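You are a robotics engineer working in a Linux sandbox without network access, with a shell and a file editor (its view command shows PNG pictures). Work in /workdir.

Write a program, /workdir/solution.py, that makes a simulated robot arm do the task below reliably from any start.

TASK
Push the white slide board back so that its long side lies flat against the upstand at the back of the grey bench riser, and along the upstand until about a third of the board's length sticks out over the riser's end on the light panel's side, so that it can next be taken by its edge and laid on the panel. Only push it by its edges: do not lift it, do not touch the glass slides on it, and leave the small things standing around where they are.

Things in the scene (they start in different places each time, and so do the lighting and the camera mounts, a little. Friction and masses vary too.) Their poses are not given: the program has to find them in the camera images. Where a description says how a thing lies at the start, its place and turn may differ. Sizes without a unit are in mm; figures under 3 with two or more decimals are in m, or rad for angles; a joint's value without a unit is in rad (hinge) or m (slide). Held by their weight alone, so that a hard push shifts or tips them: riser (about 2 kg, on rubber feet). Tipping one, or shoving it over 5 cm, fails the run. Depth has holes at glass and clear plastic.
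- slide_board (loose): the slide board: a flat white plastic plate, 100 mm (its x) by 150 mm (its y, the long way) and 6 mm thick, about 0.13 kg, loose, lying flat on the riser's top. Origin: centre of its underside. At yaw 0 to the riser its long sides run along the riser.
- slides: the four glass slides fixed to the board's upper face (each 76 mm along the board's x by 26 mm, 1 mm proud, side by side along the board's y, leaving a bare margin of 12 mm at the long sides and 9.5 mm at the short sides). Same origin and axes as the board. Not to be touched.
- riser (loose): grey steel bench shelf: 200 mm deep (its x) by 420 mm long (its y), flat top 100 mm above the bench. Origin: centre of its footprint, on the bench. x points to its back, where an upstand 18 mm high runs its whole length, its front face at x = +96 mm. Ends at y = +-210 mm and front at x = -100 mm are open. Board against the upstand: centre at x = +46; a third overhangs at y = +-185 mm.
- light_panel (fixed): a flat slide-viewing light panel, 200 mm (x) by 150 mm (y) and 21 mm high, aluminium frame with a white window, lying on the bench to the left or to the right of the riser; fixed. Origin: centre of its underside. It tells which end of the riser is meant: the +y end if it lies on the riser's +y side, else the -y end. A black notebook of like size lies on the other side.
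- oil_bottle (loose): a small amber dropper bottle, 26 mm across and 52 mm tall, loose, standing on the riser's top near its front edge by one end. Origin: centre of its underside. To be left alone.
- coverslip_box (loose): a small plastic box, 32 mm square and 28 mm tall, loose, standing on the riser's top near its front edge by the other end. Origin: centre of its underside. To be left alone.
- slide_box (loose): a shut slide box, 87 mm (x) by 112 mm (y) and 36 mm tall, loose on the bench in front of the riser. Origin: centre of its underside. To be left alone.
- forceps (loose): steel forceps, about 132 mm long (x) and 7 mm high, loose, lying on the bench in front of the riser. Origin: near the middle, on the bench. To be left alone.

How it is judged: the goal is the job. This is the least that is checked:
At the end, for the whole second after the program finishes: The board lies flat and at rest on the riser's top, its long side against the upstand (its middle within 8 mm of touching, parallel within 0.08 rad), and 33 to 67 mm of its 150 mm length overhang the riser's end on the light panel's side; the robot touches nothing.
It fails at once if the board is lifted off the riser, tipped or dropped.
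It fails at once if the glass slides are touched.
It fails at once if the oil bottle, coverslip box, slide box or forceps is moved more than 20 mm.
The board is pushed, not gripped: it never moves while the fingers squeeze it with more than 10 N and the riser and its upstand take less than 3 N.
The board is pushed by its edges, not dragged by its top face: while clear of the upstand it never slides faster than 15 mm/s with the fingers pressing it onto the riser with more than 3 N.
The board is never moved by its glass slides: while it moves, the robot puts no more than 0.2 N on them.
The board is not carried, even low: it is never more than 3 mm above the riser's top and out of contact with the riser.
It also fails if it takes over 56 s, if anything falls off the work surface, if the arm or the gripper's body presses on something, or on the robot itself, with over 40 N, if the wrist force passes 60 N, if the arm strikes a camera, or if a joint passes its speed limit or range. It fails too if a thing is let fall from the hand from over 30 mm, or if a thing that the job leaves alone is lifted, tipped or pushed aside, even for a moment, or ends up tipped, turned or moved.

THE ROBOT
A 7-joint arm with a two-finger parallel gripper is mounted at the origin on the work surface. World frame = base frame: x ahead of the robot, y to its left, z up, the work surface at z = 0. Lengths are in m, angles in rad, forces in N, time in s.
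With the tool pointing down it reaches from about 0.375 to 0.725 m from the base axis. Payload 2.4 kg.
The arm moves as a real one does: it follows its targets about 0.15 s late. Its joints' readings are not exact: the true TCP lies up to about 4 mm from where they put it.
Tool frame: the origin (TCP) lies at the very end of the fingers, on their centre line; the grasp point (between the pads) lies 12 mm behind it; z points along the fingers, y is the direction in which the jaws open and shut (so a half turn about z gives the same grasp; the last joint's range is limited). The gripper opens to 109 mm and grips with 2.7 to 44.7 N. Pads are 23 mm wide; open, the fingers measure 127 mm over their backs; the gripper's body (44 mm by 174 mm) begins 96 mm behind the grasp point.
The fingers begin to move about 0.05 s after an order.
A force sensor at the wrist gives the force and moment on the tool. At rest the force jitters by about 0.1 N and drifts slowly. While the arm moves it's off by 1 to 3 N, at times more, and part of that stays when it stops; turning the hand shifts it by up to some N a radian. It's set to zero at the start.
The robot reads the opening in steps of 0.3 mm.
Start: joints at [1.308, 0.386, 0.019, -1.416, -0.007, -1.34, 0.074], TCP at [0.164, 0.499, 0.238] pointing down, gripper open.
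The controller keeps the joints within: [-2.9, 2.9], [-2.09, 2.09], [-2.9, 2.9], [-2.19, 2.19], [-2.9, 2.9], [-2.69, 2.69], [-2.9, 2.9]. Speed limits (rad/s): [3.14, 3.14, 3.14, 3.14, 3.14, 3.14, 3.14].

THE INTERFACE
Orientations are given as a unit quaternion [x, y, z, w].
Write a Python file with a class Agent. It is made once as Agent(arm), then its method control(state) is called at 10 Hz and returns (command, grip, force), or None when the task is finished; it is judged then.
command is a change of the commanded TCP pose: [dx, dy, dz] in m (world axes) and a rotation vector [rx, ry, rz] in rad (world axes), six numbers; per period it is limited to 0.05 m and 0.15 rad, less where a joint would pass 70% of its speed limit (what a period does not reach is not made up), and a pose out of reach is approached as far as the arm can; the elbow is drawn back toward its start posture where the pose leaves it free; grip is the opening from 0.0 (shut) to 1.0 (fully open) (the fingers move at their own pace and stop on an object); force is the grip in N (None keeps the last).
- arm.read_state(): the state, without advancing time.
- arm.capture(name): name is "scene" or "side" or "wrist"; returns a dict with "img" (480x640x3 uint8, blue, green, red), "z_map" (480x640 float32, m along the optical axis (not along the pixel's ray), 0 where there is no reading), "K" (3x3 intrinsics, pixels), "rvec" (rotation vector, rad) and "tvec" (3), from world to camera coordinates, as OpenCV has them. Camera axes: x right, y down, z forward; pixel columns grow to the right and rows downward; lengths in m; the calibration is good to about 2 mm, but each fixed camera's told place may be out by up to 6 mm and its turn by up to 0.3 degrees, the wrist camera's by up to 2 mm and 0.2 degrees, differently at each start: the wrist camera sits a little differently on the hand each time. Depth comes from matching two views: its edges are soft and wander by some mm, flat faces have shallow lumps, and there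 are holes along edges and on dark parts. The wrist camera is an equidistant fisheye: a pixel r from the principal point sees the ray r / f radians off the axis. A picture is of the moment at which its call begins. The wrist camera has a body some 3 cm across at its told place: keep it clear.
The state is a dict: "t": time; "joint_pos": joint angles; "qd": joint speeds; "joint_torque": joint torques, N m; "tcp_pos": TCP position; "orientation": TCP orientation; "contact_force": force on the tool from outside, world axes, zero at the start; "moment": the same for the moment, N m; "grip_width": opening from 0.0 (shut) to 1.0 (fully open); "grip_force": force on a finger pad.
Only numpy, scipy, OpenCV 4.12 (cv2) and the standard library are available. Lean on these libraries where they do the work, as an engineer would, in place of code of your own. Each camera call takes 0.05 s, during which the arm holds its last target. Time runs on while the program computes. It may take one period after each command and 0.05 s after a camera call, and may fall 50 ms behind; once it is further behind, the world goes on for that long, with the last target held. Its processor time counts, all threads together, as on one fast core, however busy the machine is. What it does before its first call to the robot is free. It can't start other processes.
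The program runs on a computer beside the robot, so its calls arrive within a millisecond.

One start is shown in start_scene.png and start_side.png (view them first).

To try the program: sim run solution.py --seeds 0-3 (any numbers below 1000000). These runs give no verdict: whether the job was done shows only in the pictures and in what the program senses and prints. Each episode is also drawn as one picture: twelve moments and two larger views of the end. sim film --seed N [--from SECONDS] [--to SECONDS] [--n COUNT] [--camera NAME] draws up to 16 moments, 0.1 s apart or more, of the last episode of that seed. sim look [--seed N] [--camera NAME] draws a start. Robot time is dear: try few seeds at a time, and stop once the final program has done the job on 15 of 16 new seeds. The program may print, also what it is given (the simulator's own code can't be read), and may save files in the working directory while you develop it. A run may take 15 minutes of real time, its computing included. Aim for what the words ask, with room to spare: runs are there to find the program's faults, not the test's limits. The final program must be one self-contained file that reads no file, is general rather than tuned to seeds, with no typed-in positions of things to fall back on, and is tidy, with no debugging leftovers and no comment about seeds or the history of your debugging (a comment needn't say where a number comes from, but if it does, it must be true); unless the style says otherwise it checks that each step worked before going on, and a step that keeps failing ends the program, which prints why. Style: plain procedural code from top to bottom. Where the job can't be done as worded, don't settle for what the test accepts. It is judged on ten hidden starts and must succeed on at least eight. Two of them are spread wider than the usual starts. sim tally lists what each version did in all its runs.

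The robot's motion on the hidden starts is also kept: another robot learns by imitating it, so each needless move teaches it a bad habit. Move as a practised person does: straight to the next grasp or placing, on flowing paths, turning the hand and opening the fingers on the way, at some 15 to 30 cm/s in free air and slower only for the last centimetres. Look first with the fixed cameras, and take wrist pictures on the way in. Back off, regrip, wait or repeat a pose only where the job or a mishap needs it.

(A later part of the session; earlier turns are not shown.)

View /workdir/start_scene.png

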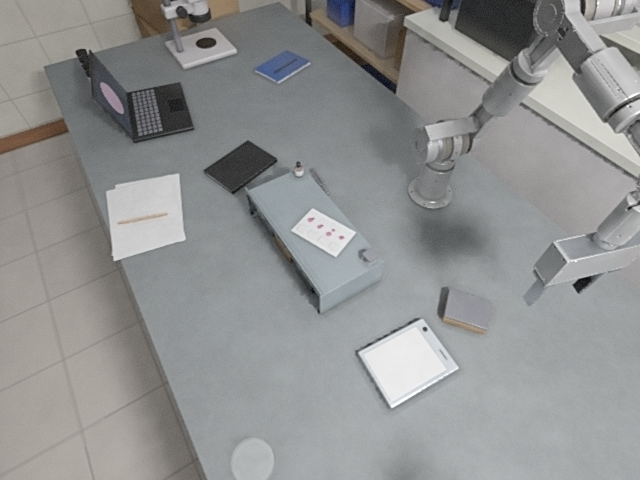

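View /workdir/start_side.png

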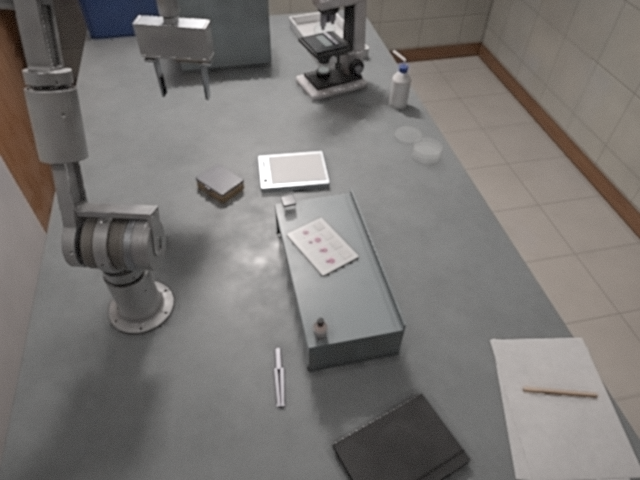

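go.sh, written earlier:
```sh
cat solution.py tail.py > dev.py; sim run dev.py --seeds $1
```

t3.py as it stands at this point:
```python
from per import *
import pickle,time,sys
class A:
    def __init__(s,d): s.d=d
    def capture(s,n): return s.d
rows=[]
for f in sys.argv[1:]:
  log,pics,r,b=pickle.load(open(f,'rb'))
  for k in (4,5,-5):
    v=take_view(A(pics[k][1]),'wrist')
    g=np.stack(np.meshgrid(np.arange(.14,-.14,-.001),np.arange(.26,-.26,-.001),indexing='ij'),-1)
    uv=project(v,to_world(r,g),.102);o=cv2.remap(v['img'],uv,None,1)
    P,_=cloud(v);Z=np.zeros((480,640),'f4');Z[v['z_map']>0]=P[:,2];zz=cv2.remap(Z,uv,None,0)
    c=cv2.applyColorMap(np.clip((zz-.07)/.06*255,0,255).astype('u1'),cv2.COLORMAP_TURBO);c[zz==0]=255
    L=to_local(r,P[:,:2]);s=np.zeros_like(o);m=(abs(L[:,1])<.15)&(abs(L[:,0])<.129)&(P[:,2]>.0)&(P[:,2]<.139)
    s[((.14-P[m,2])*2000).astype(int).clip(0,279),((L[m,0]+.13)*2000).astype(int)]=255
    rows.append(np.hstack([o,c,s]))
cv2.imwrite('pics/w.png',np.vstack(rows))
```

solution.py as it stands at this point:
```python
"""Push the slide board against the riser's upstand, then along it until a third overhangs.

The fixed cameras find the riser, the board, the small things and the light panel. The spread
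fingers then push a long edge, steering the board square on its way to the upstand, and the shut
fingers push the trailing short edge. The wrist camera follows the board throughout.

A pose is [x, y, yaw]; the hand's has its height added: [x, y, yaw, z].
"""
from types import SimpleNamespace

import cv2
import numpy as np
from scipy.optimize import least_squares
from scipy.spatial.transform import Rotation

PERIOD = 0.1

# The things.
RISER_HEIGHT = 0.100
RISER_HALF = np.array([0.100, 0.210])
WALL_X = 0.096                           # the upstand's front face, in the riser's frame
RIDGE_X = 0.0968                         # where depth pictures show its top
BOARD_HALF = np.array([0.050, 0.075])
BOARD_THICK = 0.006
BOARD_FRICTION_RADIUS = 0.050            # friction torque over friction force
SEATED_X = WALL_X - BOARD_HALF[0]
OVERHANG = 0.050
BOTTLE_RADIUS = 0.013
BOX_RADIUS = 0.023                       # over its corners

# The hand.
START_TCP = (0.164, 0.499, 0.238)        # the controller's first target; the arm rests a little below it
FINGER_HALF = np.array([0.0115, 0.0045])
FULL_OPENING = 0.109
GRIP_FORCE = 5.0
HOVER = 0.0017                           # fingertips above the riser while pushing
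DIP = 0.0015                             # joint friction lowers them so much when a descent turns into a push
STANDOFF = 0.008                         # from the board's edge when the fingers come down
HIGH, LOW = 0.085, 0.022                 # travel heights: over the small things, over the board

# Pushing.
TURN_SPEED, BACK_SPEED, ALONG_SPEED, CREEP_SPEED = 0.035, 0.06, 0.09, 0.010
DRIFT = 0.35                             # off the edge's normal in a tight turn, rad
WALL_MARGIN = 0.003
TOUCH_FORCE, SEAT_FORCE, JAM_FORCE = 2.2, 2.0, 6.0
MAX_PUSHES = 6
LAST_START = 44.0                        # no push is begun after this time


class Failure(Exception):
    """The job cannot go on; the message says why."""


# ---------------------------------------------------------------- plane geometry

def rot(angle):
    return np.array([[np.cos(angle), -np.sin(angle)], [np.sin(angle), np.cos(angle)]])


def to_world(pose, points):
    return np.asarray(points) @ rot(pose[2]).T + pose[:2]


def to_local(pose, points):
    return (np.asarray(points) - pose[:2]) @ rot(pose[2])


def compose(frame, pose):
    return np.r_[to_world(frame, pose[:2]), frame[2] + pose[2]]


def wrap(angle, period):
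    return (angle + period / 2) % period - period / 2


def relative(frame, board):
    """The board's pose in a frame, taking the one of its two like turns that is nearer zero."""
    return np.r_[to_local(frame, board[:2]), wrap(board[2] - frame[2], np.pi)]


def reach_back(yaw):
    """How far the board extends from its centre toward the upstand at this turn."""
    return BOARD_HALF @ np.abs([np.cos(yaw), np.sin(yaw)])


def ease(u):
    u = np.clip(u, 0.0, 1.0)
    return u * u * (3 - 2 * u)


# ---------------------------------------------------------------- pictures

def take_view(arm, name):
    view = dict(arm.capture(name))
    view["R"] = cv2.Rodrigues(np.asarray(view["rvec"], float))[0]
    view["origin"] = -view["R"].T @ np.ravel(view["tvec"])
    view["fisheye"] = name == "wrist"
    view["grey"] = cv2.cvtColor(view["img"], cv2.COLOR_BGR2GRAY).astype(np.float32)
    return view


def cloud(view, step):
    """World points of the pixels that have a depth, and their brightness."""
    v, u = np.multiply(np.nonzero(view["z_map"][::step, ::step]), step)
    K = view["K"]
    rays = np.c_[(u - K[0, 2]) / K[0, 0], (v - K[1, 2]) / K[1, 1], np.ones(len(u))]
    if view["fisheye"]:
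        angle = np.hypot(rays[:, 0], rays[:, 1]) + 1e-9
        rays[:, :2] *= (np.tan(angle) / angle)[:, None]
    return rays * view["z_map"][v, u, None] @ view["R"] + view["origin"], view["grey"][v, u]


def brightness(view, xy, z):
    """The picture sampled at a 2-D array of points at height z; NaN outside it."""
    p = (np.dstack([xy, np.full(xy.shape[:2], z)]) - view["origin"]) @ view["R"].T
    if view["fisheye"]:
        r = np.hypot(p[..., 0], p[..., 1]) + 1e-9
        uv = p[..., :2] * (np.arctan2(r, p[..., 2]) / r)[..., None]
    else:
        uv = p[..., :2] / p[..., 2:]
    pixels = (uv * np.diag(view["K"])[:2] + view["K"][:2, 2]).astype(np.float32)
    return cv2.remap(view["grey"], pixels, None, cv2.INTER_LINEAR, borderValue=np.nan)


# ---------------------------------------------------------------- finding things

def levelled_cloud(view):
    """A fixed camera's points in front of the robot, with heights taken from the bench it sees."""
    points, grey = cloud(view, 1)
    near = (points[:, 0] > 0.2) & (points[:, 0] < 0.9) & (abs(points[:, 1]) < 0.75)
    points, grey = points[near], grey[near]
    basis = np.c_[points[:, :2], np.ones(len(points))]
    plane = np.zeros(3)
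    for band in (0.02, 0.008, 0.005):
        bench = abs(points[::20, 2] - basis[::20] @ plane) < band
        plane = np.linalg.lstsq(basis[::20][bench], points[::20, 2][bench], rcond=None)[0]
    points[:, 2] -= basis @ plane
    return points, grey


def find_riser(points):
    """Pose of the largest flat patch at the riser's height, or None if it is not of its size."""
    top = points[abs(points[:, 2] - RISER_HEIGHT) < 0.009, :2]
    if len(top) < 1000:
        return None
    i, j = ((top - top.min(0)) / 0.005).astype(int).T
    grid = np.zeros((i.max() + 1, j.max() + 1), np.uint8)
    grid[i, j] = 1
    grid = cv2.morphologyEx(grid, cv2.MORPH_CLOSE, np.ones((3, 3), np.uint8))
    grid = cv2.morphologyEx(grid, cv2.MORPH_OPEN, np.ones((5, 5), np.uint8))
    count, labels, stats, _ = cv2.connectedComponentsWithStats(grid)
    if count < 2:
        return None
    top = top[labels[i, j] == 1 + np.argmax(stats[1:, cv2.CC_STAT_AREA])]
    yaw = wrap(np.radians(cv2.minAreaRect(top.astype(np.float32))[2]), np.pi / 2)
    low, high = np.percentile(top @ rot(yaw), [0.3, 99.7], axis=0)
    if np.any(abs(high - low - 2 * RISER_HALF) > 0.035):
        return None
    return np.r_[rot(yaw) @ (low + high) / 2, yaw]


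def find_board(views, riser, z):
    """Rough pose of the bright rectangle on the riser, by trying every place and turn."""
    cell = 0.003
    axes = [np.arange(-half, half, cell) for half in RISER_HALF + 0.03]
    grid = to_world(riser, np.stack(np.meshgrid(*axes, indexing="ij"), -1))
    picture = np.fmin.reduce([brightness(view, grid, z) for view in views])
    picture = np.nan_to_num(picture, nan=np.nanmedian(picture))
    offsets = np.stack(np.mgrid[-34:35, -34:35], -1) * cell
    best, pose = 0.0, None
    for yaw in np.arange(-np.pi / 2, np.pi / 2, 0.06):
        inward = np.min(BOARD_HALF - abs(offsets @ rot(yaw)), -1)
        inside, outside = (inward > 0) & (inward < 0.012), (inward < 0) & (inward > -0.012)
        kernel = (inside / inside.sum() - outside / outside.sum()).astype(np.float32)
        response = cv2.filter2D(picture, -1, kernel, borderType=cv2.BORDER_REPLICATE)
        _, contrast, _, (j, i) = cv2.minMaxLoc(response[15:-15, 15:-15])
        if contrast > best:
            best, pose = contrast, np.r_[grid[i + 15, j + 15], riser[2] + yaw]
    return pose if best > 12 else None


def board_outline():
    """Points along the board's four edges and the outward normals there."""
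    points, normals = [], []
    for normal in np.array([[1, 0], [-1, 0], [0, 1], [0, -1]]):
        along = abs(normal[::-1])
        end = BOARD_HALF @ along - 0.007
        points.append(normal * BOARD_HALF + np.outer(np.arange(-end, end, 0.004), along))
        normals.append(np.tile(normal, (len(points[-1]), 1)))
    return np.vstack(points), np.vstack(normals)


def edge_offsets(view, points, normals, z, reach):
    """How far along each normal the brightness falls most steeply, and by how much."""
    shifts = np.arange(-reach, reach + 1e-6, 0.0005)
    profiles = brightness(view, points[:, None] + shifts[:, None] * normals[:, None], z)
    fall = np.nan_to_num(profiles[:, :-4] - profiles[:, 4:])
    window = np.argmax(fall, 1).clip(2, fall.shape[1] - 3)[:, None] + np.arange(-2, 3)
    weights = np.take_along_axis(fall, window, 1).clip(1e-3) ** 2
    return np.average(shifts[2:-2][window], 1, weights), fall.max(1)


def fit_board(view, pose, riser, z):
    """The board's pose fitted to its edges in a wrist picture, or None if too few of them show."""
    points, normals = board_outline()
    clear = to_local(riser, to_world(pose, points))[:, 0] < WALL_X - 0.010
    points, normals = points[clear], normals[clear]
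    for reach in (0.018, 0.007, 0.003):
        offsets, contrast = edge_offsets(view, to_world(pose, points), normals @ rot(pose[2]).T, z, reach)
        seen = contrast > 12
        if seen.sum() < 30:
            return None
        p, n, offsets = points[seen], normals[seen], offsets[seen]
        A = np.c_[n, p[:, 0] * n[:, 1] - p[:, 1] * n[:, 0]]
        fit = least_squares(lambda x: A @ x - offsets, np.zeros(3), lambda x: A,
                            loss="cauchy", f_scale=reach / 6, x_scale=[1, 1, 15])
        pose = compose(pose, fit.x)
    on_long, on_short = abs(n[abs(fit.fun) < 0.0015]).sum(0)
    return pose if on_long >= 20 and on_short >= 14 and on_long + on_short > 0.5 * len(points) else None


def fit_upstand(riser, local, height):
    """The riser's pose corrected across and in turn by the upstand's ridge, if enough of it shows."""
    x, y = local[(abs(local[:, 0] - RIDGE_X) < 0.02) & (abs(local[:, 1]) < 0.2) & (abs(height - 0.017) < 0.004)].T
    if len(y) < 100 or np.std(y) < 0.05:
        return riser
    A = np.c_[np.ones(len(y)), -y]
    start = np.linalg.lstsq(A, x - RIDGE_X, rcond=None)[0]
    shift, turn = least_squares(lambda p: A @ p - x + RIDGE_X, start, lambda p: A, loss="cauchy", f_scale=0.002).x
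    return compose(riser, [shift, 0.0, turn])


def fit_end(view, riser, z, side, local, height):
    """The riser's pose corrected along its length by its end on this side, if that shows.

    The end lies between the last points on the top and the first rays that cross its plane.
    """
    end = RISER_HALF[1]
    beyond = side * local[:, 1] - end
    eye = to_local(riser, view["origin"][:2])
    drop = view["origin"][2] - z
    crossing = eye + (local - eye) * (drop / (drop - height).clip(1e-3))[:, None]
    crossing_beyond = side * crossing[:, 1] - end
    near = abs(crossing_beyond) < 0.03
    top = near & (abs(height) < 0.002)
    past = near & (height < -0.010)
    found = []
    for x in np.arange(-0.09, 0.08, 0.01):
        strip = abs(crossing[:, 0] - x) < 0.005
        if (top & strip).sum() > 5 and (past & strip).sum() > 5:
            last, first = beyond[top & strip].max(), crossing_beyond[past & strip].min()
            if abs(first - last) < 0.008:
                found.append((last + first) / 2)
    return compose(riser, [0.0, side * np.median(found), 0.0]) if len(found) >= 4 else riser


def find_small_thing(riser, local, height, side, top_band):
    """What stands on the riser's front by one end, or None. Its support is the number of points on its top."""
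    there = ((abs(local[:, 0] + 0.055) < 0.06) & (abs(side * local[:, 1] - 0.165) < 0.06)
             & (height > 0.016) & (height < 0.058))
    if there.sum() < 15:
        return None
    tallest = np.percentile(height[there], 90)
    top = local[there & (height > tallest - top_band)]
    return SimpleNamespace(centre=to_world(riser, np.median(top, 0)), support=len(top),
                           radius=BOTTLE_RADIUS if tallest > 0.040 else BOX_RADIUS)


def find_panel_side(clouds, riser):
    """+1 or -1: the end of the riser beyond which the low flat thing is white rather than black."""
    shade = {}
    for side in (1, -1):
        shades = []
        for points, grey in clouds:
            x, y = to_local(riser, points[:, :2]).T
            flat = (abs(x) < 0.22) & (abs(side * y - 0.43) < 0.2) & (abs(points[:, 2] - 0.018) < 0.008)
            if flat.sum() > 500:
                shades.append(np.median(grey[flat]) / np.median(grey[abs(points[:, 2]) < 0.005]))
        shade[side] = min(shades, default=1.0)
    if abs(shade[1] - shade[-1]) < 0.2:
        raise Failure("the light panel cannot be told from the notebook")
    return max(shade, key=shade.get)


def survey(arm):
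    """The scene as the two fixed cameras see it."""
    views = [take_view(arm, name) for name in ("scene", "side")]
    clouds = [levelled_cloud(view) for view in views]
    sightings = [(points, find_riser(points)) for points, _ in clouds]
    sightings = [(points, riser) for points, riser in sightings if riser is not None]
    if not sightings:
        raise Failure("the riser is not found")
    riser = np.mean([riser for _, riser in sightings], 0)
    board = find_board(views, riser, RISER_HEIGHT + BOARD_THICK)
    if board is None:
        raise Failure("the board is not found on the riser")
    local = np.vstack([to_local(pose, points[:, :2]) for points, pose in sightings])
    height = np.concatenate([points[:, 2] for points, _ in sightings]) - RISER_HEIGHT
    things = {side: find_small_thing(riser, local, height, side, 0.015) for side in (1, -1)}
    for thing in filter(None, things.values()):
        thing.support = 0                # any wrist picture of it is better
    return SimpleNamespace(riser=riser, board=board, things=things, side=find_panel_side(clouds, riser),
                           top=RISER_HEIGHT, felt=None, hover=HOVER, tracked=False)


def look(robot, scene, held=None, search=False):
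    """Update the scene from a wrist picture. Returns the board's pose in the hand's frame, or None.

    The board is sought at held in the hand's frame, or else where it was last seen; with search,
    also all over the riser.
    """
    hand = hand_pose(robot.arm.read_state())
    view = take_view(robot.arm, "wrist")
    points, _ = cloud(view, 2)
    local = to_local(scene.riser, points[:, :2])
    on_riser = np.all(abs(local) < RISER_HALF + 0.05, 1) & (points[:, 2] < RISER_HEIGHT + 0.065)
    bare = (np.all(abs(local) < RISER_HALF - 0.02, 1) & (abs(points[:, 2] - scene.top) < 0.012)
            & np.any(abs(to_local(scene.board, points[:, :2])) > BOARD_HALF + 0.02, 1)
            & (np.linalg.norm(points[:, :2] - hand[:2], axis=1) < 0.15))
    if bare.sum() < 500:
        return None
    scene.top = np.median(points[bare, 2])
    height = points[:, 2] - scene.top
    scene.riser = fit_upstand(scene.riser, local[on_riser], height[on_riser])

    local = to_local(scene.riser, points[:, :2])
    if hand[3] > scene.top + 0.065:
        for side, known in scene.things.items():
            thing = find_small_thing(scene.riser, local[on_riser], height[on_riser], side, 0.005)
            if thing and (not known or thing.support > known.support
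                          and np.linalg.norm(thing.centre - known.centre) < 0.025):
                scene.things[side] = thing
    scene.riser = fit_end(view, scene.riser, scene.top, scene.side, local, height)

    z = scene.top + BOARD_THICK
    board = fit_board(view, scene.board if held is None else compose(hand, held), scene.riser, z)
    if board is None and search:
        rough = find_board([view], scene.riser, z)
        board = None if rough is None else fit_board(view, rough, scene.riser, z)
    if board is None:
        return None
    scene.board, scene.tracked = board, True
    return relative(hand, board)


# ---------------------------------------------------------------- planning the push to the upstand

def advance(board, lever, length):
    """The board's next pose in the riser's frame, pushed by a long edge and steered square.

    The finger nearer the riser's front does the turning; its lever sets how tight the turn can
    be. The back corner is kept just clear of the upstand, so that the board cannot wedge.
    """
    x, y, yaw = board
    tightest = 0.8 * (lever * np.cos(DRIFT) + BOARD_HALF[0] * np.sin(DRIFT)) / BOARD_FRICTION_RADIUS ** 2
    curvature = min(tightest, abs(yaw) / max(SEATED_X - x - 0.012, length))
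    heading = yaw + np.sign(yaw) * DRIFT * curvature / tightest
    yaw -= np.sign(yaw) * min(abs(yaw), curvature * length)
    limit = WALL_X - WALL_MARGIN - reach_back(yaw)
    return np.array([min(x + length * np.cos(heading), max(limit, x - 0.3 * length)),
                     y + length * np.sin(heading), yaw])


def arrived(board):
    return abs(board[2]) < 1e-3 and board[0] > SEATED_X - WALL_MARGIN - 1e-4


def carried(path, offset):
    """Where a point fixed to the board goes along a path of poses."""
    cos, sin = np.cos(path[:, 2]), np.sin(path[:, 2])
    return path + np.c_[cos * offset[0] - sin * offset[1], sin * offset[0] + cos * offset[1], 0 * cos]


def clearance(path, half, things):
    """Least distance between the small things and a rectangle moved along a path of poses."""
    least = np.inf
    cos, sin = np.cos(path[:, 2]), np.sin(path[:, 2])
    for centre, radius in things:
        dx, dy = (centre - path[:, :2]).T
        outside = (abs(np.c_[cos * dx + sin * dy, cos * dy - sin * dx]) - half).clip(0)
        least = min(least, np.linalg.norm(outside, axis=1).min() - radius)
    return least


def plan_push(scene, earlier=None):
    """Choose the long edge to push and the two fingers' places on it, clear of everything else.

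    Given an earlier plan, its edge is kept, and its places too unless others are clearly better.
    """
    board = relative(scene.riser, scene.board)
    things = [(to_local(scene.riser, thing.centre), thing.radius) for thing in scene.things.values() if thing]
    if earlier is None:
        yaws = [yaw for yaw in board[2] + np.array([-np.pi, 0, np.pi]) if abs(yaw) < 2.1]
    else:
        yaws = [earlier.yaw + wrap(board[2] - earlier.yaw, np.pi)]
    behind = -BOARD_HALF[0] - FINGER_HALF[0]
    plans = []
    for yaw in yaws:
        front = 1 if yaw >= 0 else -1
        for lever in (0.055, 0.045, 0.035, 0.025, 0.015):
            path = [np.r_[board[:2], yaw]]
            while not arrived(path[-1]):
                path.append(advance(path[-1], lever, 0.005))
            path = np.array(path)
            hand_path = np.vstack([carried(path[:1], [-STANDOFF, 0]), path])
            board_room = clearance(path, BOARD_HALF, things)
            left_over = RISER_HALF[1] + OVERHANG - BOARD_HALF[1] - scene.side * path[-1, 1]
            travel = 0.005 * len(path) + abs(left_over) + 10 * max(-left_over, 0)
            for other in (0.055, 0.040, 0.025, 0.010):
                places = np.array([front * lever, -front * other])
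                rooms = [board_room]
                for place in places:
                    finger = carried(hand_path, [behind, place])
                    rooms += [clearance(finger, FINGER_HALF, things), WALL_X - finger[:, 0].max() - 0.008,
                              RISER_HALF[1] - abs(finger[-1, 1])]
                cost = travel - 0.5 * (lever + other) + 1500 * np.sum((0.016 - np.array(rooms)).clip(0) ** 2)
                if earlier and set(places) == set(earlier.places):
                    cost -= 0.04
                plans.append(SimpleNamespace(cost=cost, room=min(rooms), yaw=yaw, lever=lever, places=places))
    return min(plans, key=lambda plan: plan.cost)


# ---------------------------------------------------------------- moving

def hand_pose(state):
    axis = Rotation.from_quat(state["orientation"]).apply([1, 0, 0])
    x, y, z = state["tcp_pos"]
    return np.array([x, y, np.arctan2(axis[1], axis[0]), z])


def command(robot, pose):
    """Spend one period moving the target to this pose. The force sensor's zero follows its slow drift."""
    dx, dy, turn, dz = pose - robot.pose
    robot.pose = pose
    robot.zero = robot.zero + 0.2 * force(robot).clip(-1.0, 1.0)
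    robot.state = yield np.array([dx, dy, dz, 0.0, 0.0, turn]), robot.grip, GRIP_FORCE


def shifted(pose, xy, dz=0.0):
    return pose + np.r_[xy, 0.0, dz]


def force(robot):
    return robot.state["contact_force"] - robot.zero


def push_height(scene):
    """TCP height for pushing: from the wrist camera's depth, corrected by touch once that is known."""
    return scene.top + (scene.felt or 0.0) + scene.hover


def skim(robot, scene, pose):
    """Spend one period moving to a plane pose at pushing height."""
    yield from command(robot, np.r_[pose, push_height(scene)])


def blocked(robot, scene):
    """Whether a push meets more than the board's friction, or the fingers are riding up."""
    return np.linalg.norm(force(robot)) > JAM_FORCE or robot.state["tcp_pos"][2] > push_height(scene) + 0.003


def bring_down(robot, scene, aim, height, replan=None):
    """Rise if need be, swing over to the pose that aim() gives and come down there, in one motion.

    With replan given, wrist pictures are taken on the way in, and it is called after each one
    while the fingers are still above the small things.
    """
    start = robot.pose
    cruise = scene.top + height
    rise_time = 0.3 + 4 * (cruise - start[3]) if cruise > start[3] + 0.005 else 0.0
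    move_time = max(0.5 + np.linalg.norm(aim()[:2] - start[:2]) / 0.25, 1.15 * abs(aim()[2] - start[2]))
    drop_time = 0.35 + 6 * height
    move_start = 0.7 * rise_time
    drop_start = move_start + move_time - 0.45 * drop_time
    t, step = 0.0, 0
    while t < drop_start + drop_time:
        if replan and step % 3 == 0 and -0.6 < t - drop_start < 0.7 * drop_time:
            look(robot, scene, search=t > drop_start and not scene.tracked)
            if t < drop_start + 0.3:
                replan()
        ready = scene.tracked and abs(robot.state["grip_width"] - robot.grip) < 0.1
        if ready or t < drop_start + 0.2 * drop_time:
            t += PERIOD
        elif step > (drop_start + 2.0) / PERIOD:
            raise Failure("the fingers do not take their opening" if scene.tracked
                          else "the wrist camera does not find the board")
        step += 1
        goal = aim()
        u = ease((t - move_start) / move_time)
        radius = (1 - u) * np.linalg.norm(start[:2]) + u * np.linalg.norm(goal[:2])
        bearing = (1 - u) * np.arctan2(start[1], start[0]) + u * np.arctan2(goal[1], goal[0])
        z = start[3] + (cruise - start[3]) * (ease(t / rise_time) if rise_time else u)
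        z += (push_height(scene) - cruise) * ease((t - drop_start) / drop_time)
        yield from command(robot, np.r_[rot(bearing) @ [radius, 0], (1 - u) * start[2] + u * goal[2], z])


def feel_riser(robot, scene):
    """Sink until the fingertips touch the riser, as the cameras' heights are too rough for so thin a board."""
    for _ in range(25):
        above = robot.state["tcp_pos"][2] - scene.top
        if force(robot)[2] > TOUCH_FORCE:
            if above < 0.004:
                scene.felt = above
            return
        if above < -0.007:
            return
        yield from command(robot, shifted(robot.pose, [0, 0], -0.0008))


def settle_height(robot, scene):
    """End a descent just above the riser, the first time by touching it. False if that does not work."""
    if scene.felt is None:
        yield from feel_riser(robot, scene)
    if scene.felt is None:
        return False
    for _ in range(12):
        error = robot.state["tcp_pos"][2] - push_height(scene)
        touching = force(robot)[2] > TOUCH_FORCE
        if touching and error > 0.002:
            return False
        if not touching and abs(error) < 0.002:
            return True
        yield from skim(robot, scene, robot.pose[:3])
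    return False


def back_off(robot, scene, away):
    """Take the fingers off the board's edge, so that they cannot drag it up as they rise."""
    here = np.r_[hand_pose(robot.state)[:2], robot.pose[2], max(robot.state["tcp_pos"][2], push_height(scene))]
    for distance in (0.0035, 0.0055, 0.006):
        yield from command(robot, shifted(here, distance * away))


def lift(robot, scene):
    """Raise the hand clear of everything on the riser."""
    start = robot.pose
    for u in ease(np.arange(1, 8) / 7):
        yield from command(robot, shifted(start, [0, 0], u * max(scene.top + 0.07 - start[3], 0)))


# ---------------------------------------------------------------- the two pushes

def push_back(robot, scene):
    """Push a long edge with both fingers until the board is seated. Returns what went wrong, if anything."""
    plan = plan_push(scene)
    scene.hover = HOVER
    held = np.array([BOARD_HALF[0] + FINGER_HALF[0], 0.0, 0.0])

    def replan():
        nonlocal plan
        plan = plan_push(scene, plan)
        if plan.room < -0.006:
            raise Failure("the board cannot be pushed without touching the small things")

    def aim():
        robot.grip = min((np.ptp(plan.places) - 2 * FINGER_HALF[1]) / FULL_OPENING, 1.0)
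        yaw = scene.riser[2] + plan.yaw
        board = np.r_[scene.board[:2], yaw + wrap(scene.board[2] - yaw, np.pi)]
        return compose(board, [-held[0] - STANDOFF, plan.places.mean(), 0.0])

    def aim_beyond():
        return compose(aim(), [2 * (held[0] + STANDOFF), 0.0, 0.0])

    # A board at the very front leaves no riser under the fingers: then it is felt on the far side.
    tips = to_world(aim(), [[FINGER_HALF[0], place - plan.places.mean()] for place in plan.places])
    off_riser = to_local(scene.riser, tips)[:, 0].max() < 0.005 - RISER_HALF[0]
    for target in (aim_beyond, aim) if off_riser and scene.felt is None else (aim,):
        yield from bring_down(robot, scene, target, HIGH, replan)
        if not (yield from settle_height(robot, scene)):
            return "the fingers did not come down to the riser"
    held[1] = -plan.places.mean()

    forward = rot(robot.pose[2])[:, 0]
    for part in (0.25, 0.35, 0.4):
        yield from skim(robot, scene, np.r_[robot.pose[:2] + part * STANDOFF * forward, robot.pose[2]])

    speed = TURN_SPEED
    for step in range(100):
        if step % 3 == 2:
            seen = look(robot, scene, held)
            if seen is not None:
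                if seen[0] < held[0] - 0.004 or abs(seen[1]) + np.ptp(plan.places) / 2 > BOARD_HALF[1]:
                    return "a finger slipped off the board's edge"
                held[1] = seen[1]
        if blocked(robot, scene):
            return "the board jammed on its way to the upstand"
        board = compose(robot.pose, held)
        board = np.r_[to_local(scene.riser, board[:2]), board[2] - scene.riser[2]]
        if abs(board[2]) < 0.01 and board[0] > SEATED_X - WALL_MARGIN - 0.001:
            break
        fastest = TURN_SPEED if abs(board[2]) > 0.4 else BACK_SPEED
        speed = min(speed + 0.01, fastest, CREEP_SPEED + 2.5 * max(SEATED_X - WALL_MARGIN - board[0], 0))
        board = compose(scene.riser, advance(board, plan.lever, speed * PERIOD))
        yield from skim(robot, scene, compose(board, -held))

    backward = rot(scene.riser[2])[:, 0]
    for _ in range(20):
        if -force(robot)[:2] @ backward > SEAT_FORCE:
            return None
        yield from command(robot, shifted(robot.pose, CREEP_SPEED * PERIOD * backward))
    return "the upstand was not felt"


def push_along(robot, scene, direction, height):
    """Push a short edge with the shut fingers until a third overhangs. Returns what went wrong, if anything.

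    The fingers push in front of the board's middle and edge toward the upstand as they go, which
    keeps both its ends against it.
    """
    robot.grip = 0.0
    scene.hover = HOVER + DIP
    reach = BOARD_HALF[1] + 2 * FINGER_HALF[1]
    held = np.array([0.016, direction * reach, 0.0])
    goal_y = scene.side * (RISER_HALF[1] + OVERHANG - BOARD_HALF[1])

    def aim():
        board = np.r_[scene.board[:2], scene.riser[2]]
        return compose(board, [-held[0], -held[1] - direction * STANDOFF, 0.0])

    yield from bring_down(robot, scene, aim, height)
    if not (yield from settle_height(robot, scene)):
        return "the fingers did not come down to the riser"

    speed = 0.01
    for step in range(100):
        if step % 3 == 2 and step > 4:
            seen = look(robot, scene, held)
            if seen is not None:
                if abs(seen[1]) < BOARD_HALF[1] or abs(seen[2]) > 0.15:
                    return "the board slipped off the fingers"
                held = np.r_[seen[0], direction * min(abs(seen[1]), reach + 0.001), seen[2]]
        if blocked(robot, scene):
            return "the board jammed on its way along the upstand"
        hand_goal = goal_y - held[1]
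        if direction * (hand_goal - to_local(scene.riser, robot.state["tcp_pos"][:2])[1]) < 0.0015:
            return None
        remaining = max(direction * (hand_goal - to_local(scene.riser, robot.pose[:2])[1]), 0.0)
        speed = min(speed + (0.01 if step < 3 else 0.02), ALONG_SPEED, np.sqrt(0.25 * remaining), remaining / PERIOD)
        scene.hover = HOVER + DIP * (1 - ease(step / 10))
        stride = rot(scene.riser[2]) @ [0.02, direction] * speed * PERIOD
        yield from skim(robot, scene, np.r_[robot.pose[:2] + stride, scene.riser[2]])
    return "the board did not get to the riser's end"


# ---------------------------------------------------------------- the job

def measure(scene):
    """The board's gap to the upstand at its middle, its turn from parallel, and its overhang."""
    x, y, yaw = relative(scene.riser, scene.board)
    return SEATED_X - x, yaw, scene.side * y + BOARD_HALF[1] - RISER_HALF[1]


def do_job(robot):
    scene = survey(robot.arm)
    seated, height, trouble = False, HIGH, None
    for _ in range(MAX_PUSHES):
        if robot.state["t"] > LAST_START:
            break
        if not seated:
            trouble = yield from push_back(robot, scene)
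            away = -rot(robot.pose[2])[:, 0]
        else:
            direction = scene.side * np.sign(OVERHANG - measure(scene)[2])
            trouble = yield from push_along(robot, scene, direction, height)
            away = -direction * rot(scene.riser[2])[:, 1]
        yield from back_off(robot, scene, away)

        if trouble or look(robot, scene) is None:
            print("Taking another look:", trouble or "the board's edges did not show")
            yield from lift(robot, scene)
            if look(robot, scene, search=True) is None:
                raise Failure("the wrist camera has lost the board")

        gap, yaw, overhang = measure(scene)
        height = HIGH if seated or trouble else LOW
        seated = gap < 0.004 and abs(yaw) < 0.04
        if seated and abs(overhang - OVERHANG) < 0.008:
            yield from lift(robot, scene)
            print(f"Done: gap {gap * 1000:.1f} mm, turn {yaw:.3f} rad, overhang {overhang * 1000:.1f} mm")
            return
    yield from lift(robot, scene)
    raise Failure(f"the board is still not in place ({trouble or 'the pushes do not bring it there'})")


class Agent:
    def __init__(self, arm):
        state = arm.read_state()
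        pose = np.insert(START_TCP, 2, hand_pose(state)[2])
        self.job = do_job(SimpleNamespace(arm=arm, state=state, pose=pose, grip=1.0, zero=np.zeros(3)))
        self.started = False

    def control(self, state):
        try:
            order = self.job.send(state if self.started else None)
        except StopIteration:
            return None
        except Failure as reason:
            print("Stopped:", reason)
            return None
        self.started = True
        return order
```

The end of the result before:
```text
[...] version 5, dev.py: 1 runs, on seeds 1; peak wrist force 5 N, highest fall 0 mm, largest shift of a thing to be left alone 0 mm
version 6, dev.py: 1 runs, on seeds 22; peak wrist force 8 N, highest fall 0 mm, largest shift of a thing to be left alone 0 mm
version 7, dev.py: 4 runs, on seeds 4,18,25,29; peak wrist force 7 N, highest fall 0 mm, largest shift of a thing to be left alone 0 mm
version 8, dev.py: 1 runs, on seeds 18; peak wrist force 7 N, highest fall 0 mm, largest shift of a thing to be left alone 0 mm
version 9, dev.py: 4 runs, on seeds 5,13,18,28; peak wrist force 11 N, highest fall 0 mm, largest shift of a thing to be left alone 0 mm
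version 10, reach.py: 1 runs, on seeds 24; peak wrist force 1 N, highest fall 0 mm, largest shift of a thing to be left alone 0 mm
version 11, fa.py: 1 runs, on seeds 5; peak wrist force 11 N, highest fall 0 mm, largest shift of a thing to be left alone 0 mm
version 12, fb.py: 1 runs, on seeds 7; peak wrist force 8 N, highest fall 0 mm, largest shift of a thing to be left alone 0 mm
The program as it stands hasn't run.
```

```bash
cd /workdir; python3 - <<'E'
s=open('solution.py').read()
def rep(a,b):
    global s
    assert s.count(a)==1,(a,s.count(a)); s=s.replace(a,b)
rep("            if above < 0.004:","            if above < 0.005:")
rep("(0.018, 0.007, 0.003)","(0.018, 0.007, 0.004)")
rep("abs(fit.fun) < 0.0015","abs(fit.fun) < 0.002")
rep("on_short >= 14","on_short >= 10")
rep('''                finger = carried(hand_path, [behind, place])''','''                finger = carried(with_approach, [behind, place])''')
rep("hand_path = np.vstack","with_approach = np.vstack")
rep('''                cost = travel - 0.5''','''                # Short paths and a wide spread are good; coming close to anything is very bad.
                cost = travel - 0.5''')
rep('''    forward = rot(robot.pose[2])[:, 0]
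''','''    # Close the gap, steer the board to just short of the upstand, then creep until that is felt.
    forward = rot(robot.pose[2])[:, 0]
''')
rep('''def do_job(robot):
''','''def do_job(robot):
    """Seat the board, then slide it. It is measured after each push, and a push that fell short is redone."""
''')
rep('''    """The scene as the two fixed cameras see it."""''','''    """The scene as the two fixed cameras see it.

    top is the riser's height by the cameras, felt is what touch adds to that, and tracked tells
    whether the wrist camera has seen the board yet.
    """''')
open('solution.py','w').write(s)
E
sim run solution.py --seeds 1000-1003; sim run solution.py --seeds 1004-1007
```

```text
seed 1000: ran (17.87 s, 0.12 s of it while the program computed)
  peaks (forces smoothed over 0.04 s; joint_speed as a share of its limit): {'wrist_N': 8.51, 'joint_speed': 0.21}
  printed:
    Done: gap 1.3 mm, turn 0.000 rad, overhang 48.8 mm
seed 1001: ran (16.57 s, 0.12 s of it while the program computed)
  peaks (forces smoothed over 0.04 s; joint_speed as a share of its limit): {'wrist_N': 10.61, 'joint_speed': 0.34}
  printed:
    Done: gap 1.3 mm, turn 0.001 rad, overhang 49.5 mm
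seed 1002: ran (14.46 s, 0.11 s of it while the program computed)
  peaks (forces smoothed over 0.04 s; joint_speed as a share of its limit): {'wrist_N': 10.63, 'joint_speed': 0.15}
  printed:
    Done: gap 0.9 mm, turn 0.000 rad, overhang 49.0 mm
seed 1003: ran (14.86 s, 0.11 s of it while the program computed)
  peaks (forces smoothed over 0.04 s; joint_speed as a share of its limit): {'wrist_N': 11.46, 'joint_speed': 0.17}
  printed:
    Done: gap 1.0 mm, turn -0.003 rad, overhang 49.4 mm
seed 1000 drawn, picture: /workdir/pics/film_53_1000.png
seed 1001 drawn, picture: /workdir/pics/film_53_1001.png
seed 1002 drawn, picture: /workdir/pics/film_53_1002.png
seed 1003 drawn, picture: /workdir/pics/film_53_1003.png
4 run
seed 1004: ran (14.54 s, 0.09 s of it while the program computed)
  peaks (forces smoothed over 0.04 s; joint_speed as a share of its limit): {'wrist_N': 8.04, 'joint_speed': 0.19}
  printed:
    Done: gap 1.0 mm, turn 0.001 rad, overhang 48.3 mm
seed 1005: ran (14.56 s, 0.11 s of it while the program computed)
  peaks (forces smoothed over 0.04 s; joint_speed as a share of its limit): {'wrist_N': 9.49, 'joint_speed': 0.16}
  printed:
    Done: gap 1.0 mm, turn -0.001 rad, overhang 49.3 mm
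seed 1006: ran (14.11 s, 0.11 s of it while the program computed)
  peaks (forces smoothed over 0.04 s; joint_speed as a share of its limit): {'wrist_N': 15.96, 'joint_speed': 0.18}
  printed:
    Done: gap 1.5 mm, turn -0.001 rad, overhang 50.2 mm
seed 1007: ran (13.97 s, 0.12 s of it while the program computed)
  peaks (forces smoothed over 0.04 s; joint_speed as a share of its limit): {'wrist_N': 8.56, 'joint_speed': 0.2}
  printed:
    Done: gap 0.4 mm, turn -0.001 rad, overhang 50.9 mm
seed 1004 drawn, picture: /workdir/pics/film_57_1004.png
seed 1005 drawn, picture: /workdir/pics/film_57_1005.png
seed 1006 drawn, picture: /workdir/pics/film_57_1006.png
seed 1007 drawn, picture: /workdir/pics/film_57_1007.png
4 run
```

```bash
cd /workdir; cat > mont.py <<'E'
import cv2,sys,glob,numpy as np
t=[]
for s in range(int(sys.argv[1]),int(sys.argv[2])+1):
    im=cv2.imread(sorted(glob.glob(f'pics/film_*_{s}.png'))[-1]);a=cv2.resize(im[:225,:300],(400,300));b=cv2.resize(im[675:],(800,300));o=np.hstack([a,b[:, :400],b[:,400:]]);cv2.putText(o,str(s),(5,290),0,.8,(0,0,255),2);t.append(cv2.resize(o,(1000,250)))
cv2.imwrite('pics/w.png',np.vstack([np.hstack(t[i:i+2]) for i in range(0,len(t),2)]))
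E
python3 mont.py 1000 1007; sim film --seed 1000 --from 3.2 --to 13 --n 16 --camera wrist
```

View /workdir/pics/w.png

```text
picture: /workdir/pics/part_0_1000.png
```

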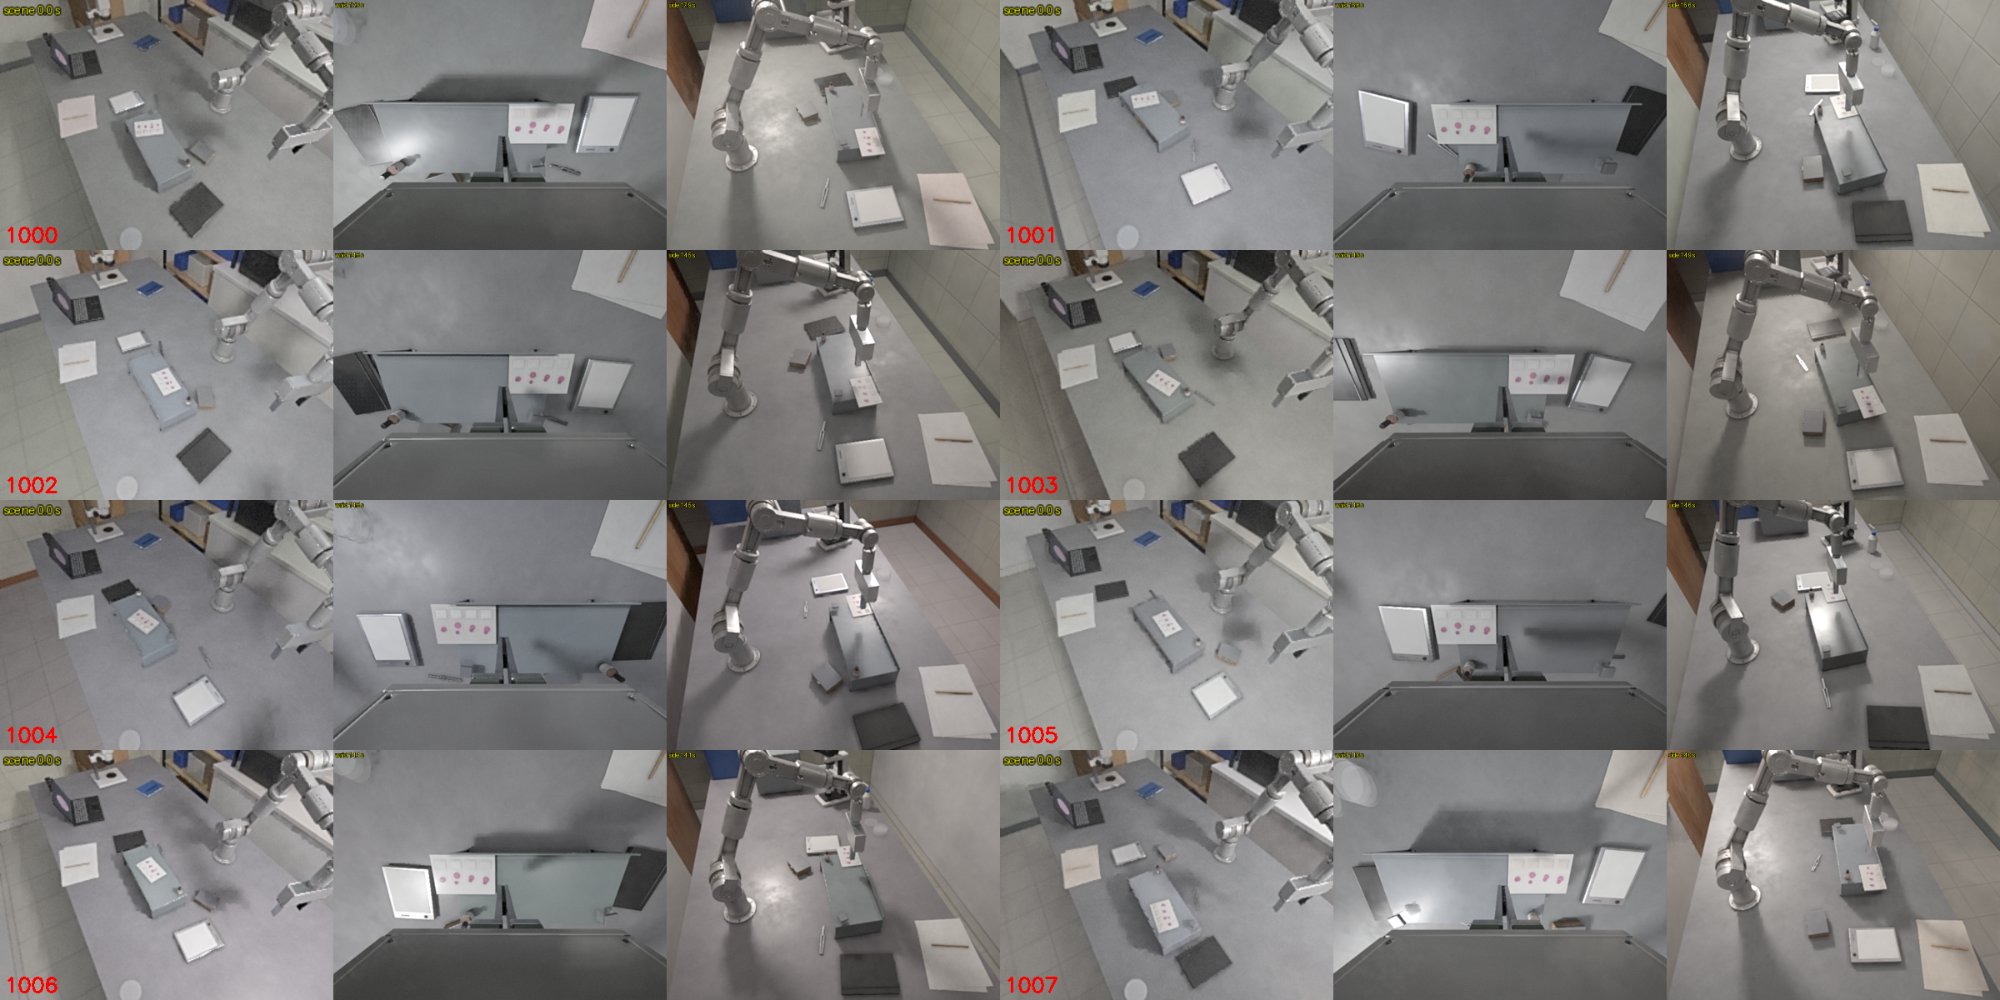

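```bash
cd /workdir; sim film --seed 1007 --from 2 --to 11 --n 16 --camera wrist; ls -t pics | head -2
```

View /workdir/pics/part_0_1000.png

```text
picture: /workdir/pics/part_1_1007.png
part_1_1007.png
part_0_1000.png
```

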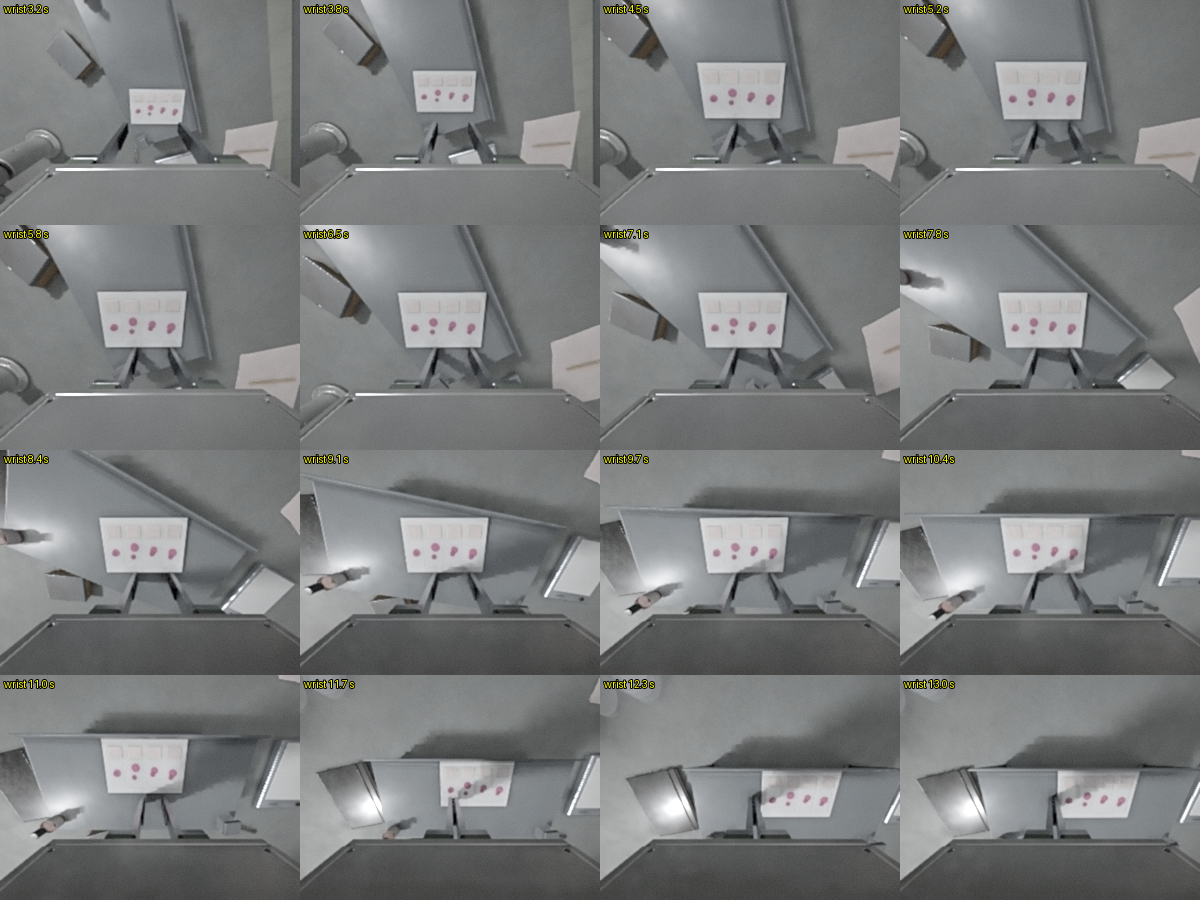

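View /workdir/pics/part_1_1007.png

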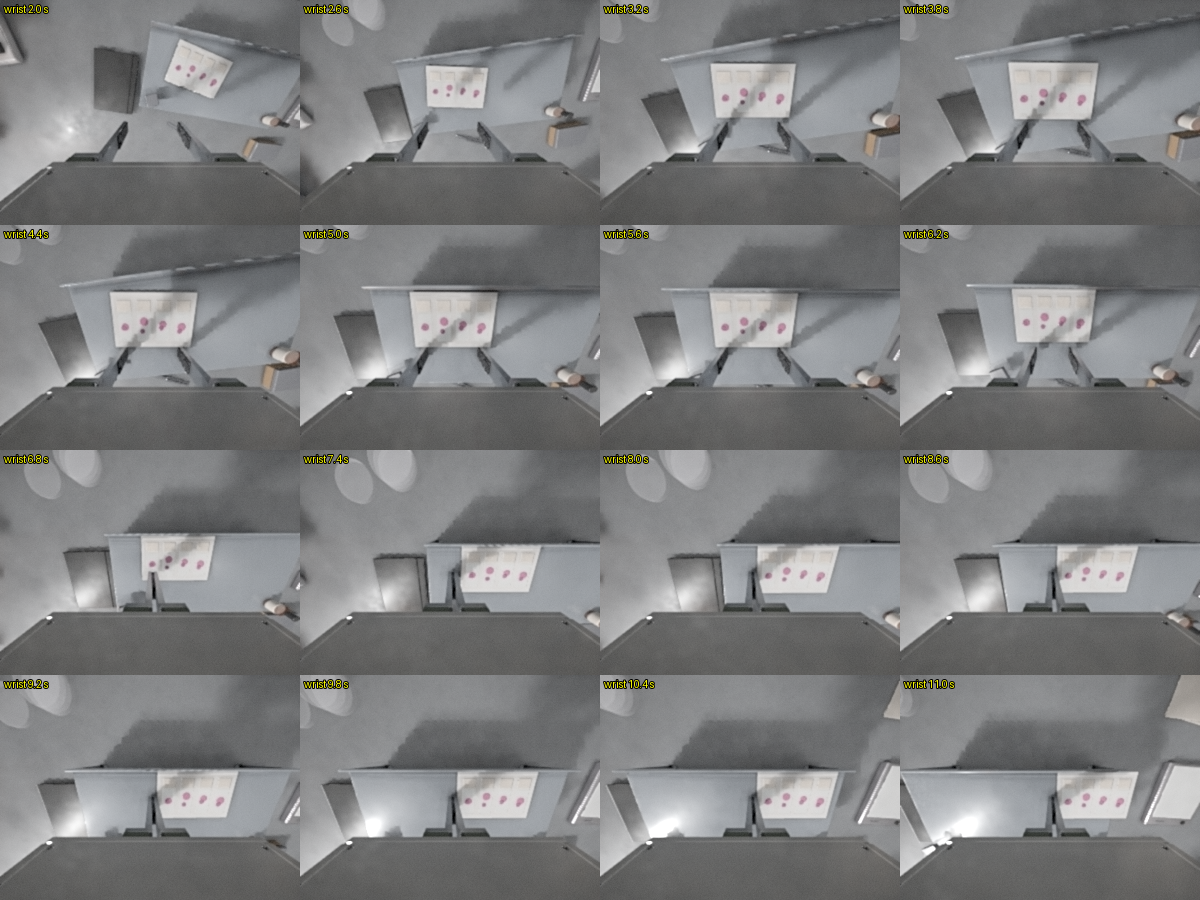

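```bash
cd /workdir; sim run solution.py --seeds 1008-1011 | grep -v drawn; sim run solution.py --seeds 1012-1015 | grep -v drawn; python3 mont.py 1008 1015; sim tally | tail -3
```

View /workdir/pics/w.png

```text
seed 1008: ran (14.16 s, 0.11 s of it while the program computed)
  peaks (forces smoothed over 0.04 s; joint_speed as a share of its limit): {'wrist_N': 8.51, 'joint_speed': 0.15}
  printed:
    Done: gap 0.9 mm, turn -0.002 rad, overhang 49.7 mm
seed 1009: ran (15.6 s, 0.1 s of it while the program computed)
  peaks (forces smoothed over 0.04 s; joint_speed as a share of its limit): {'wrist_N': 8.75, 'joint_speed': 0.19}
  printed:
    Done: gap 1.4 mm, turn -0.001 rad, overhang 49.8 mm
seed 1010: ran (13.42 s, 0.12 s of it while the program computed)
  peaks (forces smoothed over 0.04 s; joint_speed as a share of its limit): {'wrist_N': 8.45, 'joint_speed': 0.17}
  printed:
    Done: gap 1.1 mm, turn -0.002 rad, overhang 48.2 mm
seed 1011: ran (14.12 s, 0.12 s of it while the program computed)
  peaks (forces smoothed over 0.04 s; joint_speed as a share of its limit): {'wrist_N': 7.76, 'joint_speed': 0.16}
  printed:
    Done: gap 0.6 mm, turn -0.002 rad, overhang 49.7 mm
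4 run
seed 1012: ran (14.66 s, 0.11 s of it while the program computed)
  peaks (forces smoothed over 0.04 s; joint_speed as a share of its limit): {'wrist_N': 10.45, 'joint_speed': 0.17}
  printed:
    Done: gap 1.4 mm, turn 0.000 rad, overhang 50.6 mm
seed 1013: ran (15.01 s, 0.11 s of it while the program computed)
  peaks (forces smoothed over 0.04 s; joint_speed as a share of its limit): {'wrist_N': 5.29, 'joint_speed': 0.19}
  printed:
    Done: gap 0.9 mm, turn 0.001 rad, overhang 49.5 mm
seed 1014: ran (13.26 s, 0.11 s of it while the program computed)
  peaks (forces smoothed over 0.04 s; joint_speed as a share of its limit): {'wrist_N': 9.91, 'joint_speed': 0.17}
  printed:
    Done: gap 0.9 mm, turn 0.001 rad, overhang 48.7 mm
seed 1015: ran (13.16 s, 0.11 s of it while the program computed)
  peaks (forces smoothed over 0.04 s; joint_speed as a share of its limit): {'wrist_N': 9.66, 'joint_speed': 0.17}
  printed:
    Done: gap 1.4 mm, turn 0.003 rad, overhang 49.1 mm
4 run
version 11, fa.py: 1 runs, on seeds 5; peak wrist force 11 N, highest fall 0 mm, largest shift of a thing to be left alone 0 mm
version 12, fb.py: 1 runs, on seeds 7; peak wrist force 8 N, highest fall 0 mm, largest shift of a thing to be left alone 0 mm
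version 13, solution.py as it stands: 16 runs, on seeds 1000-1015; peak wrist force 16 N, highest fall 0 mm, largest shift of a thing to be left alone 0 mm
```

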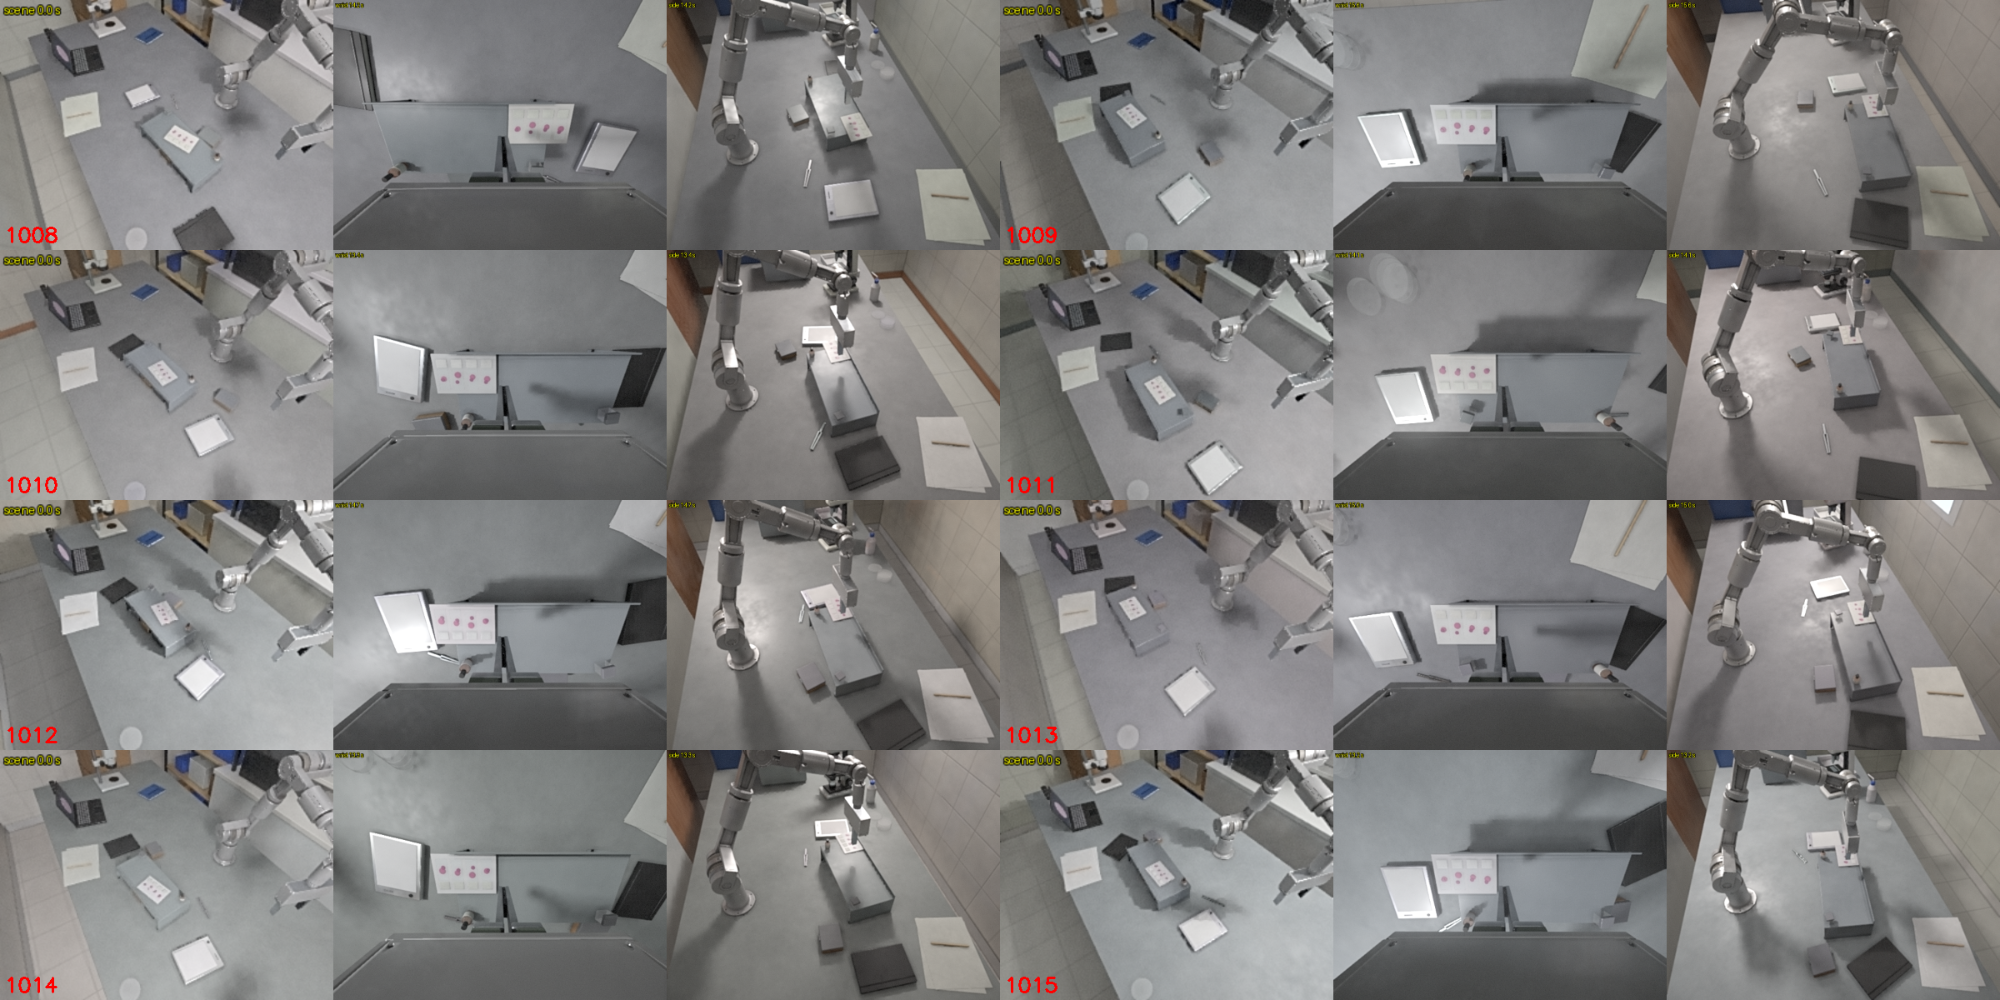

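```bash
cd /workdir; rm -rf data logs __pycache__ grab.* viz.py per.py t?.py e1.py sh.py tail.py go.sh dev.py mc.py summ.py reach.py fa.py fb.py chk.py mont.py; ls; grep -niE "seed|debug|pickle|open\(" solution.py; wc -l solution.py; sim tally | tail -1
```

```text
pics
solution.py
start_scene.png
start_side.png
708 solution.py
version 13, solution.py as it stands: 16 runs, on seeds 1000-1015; peak wrist force 16 N, highest fall 0 mm, largest shift of a thing to be left alone 0 mm
```

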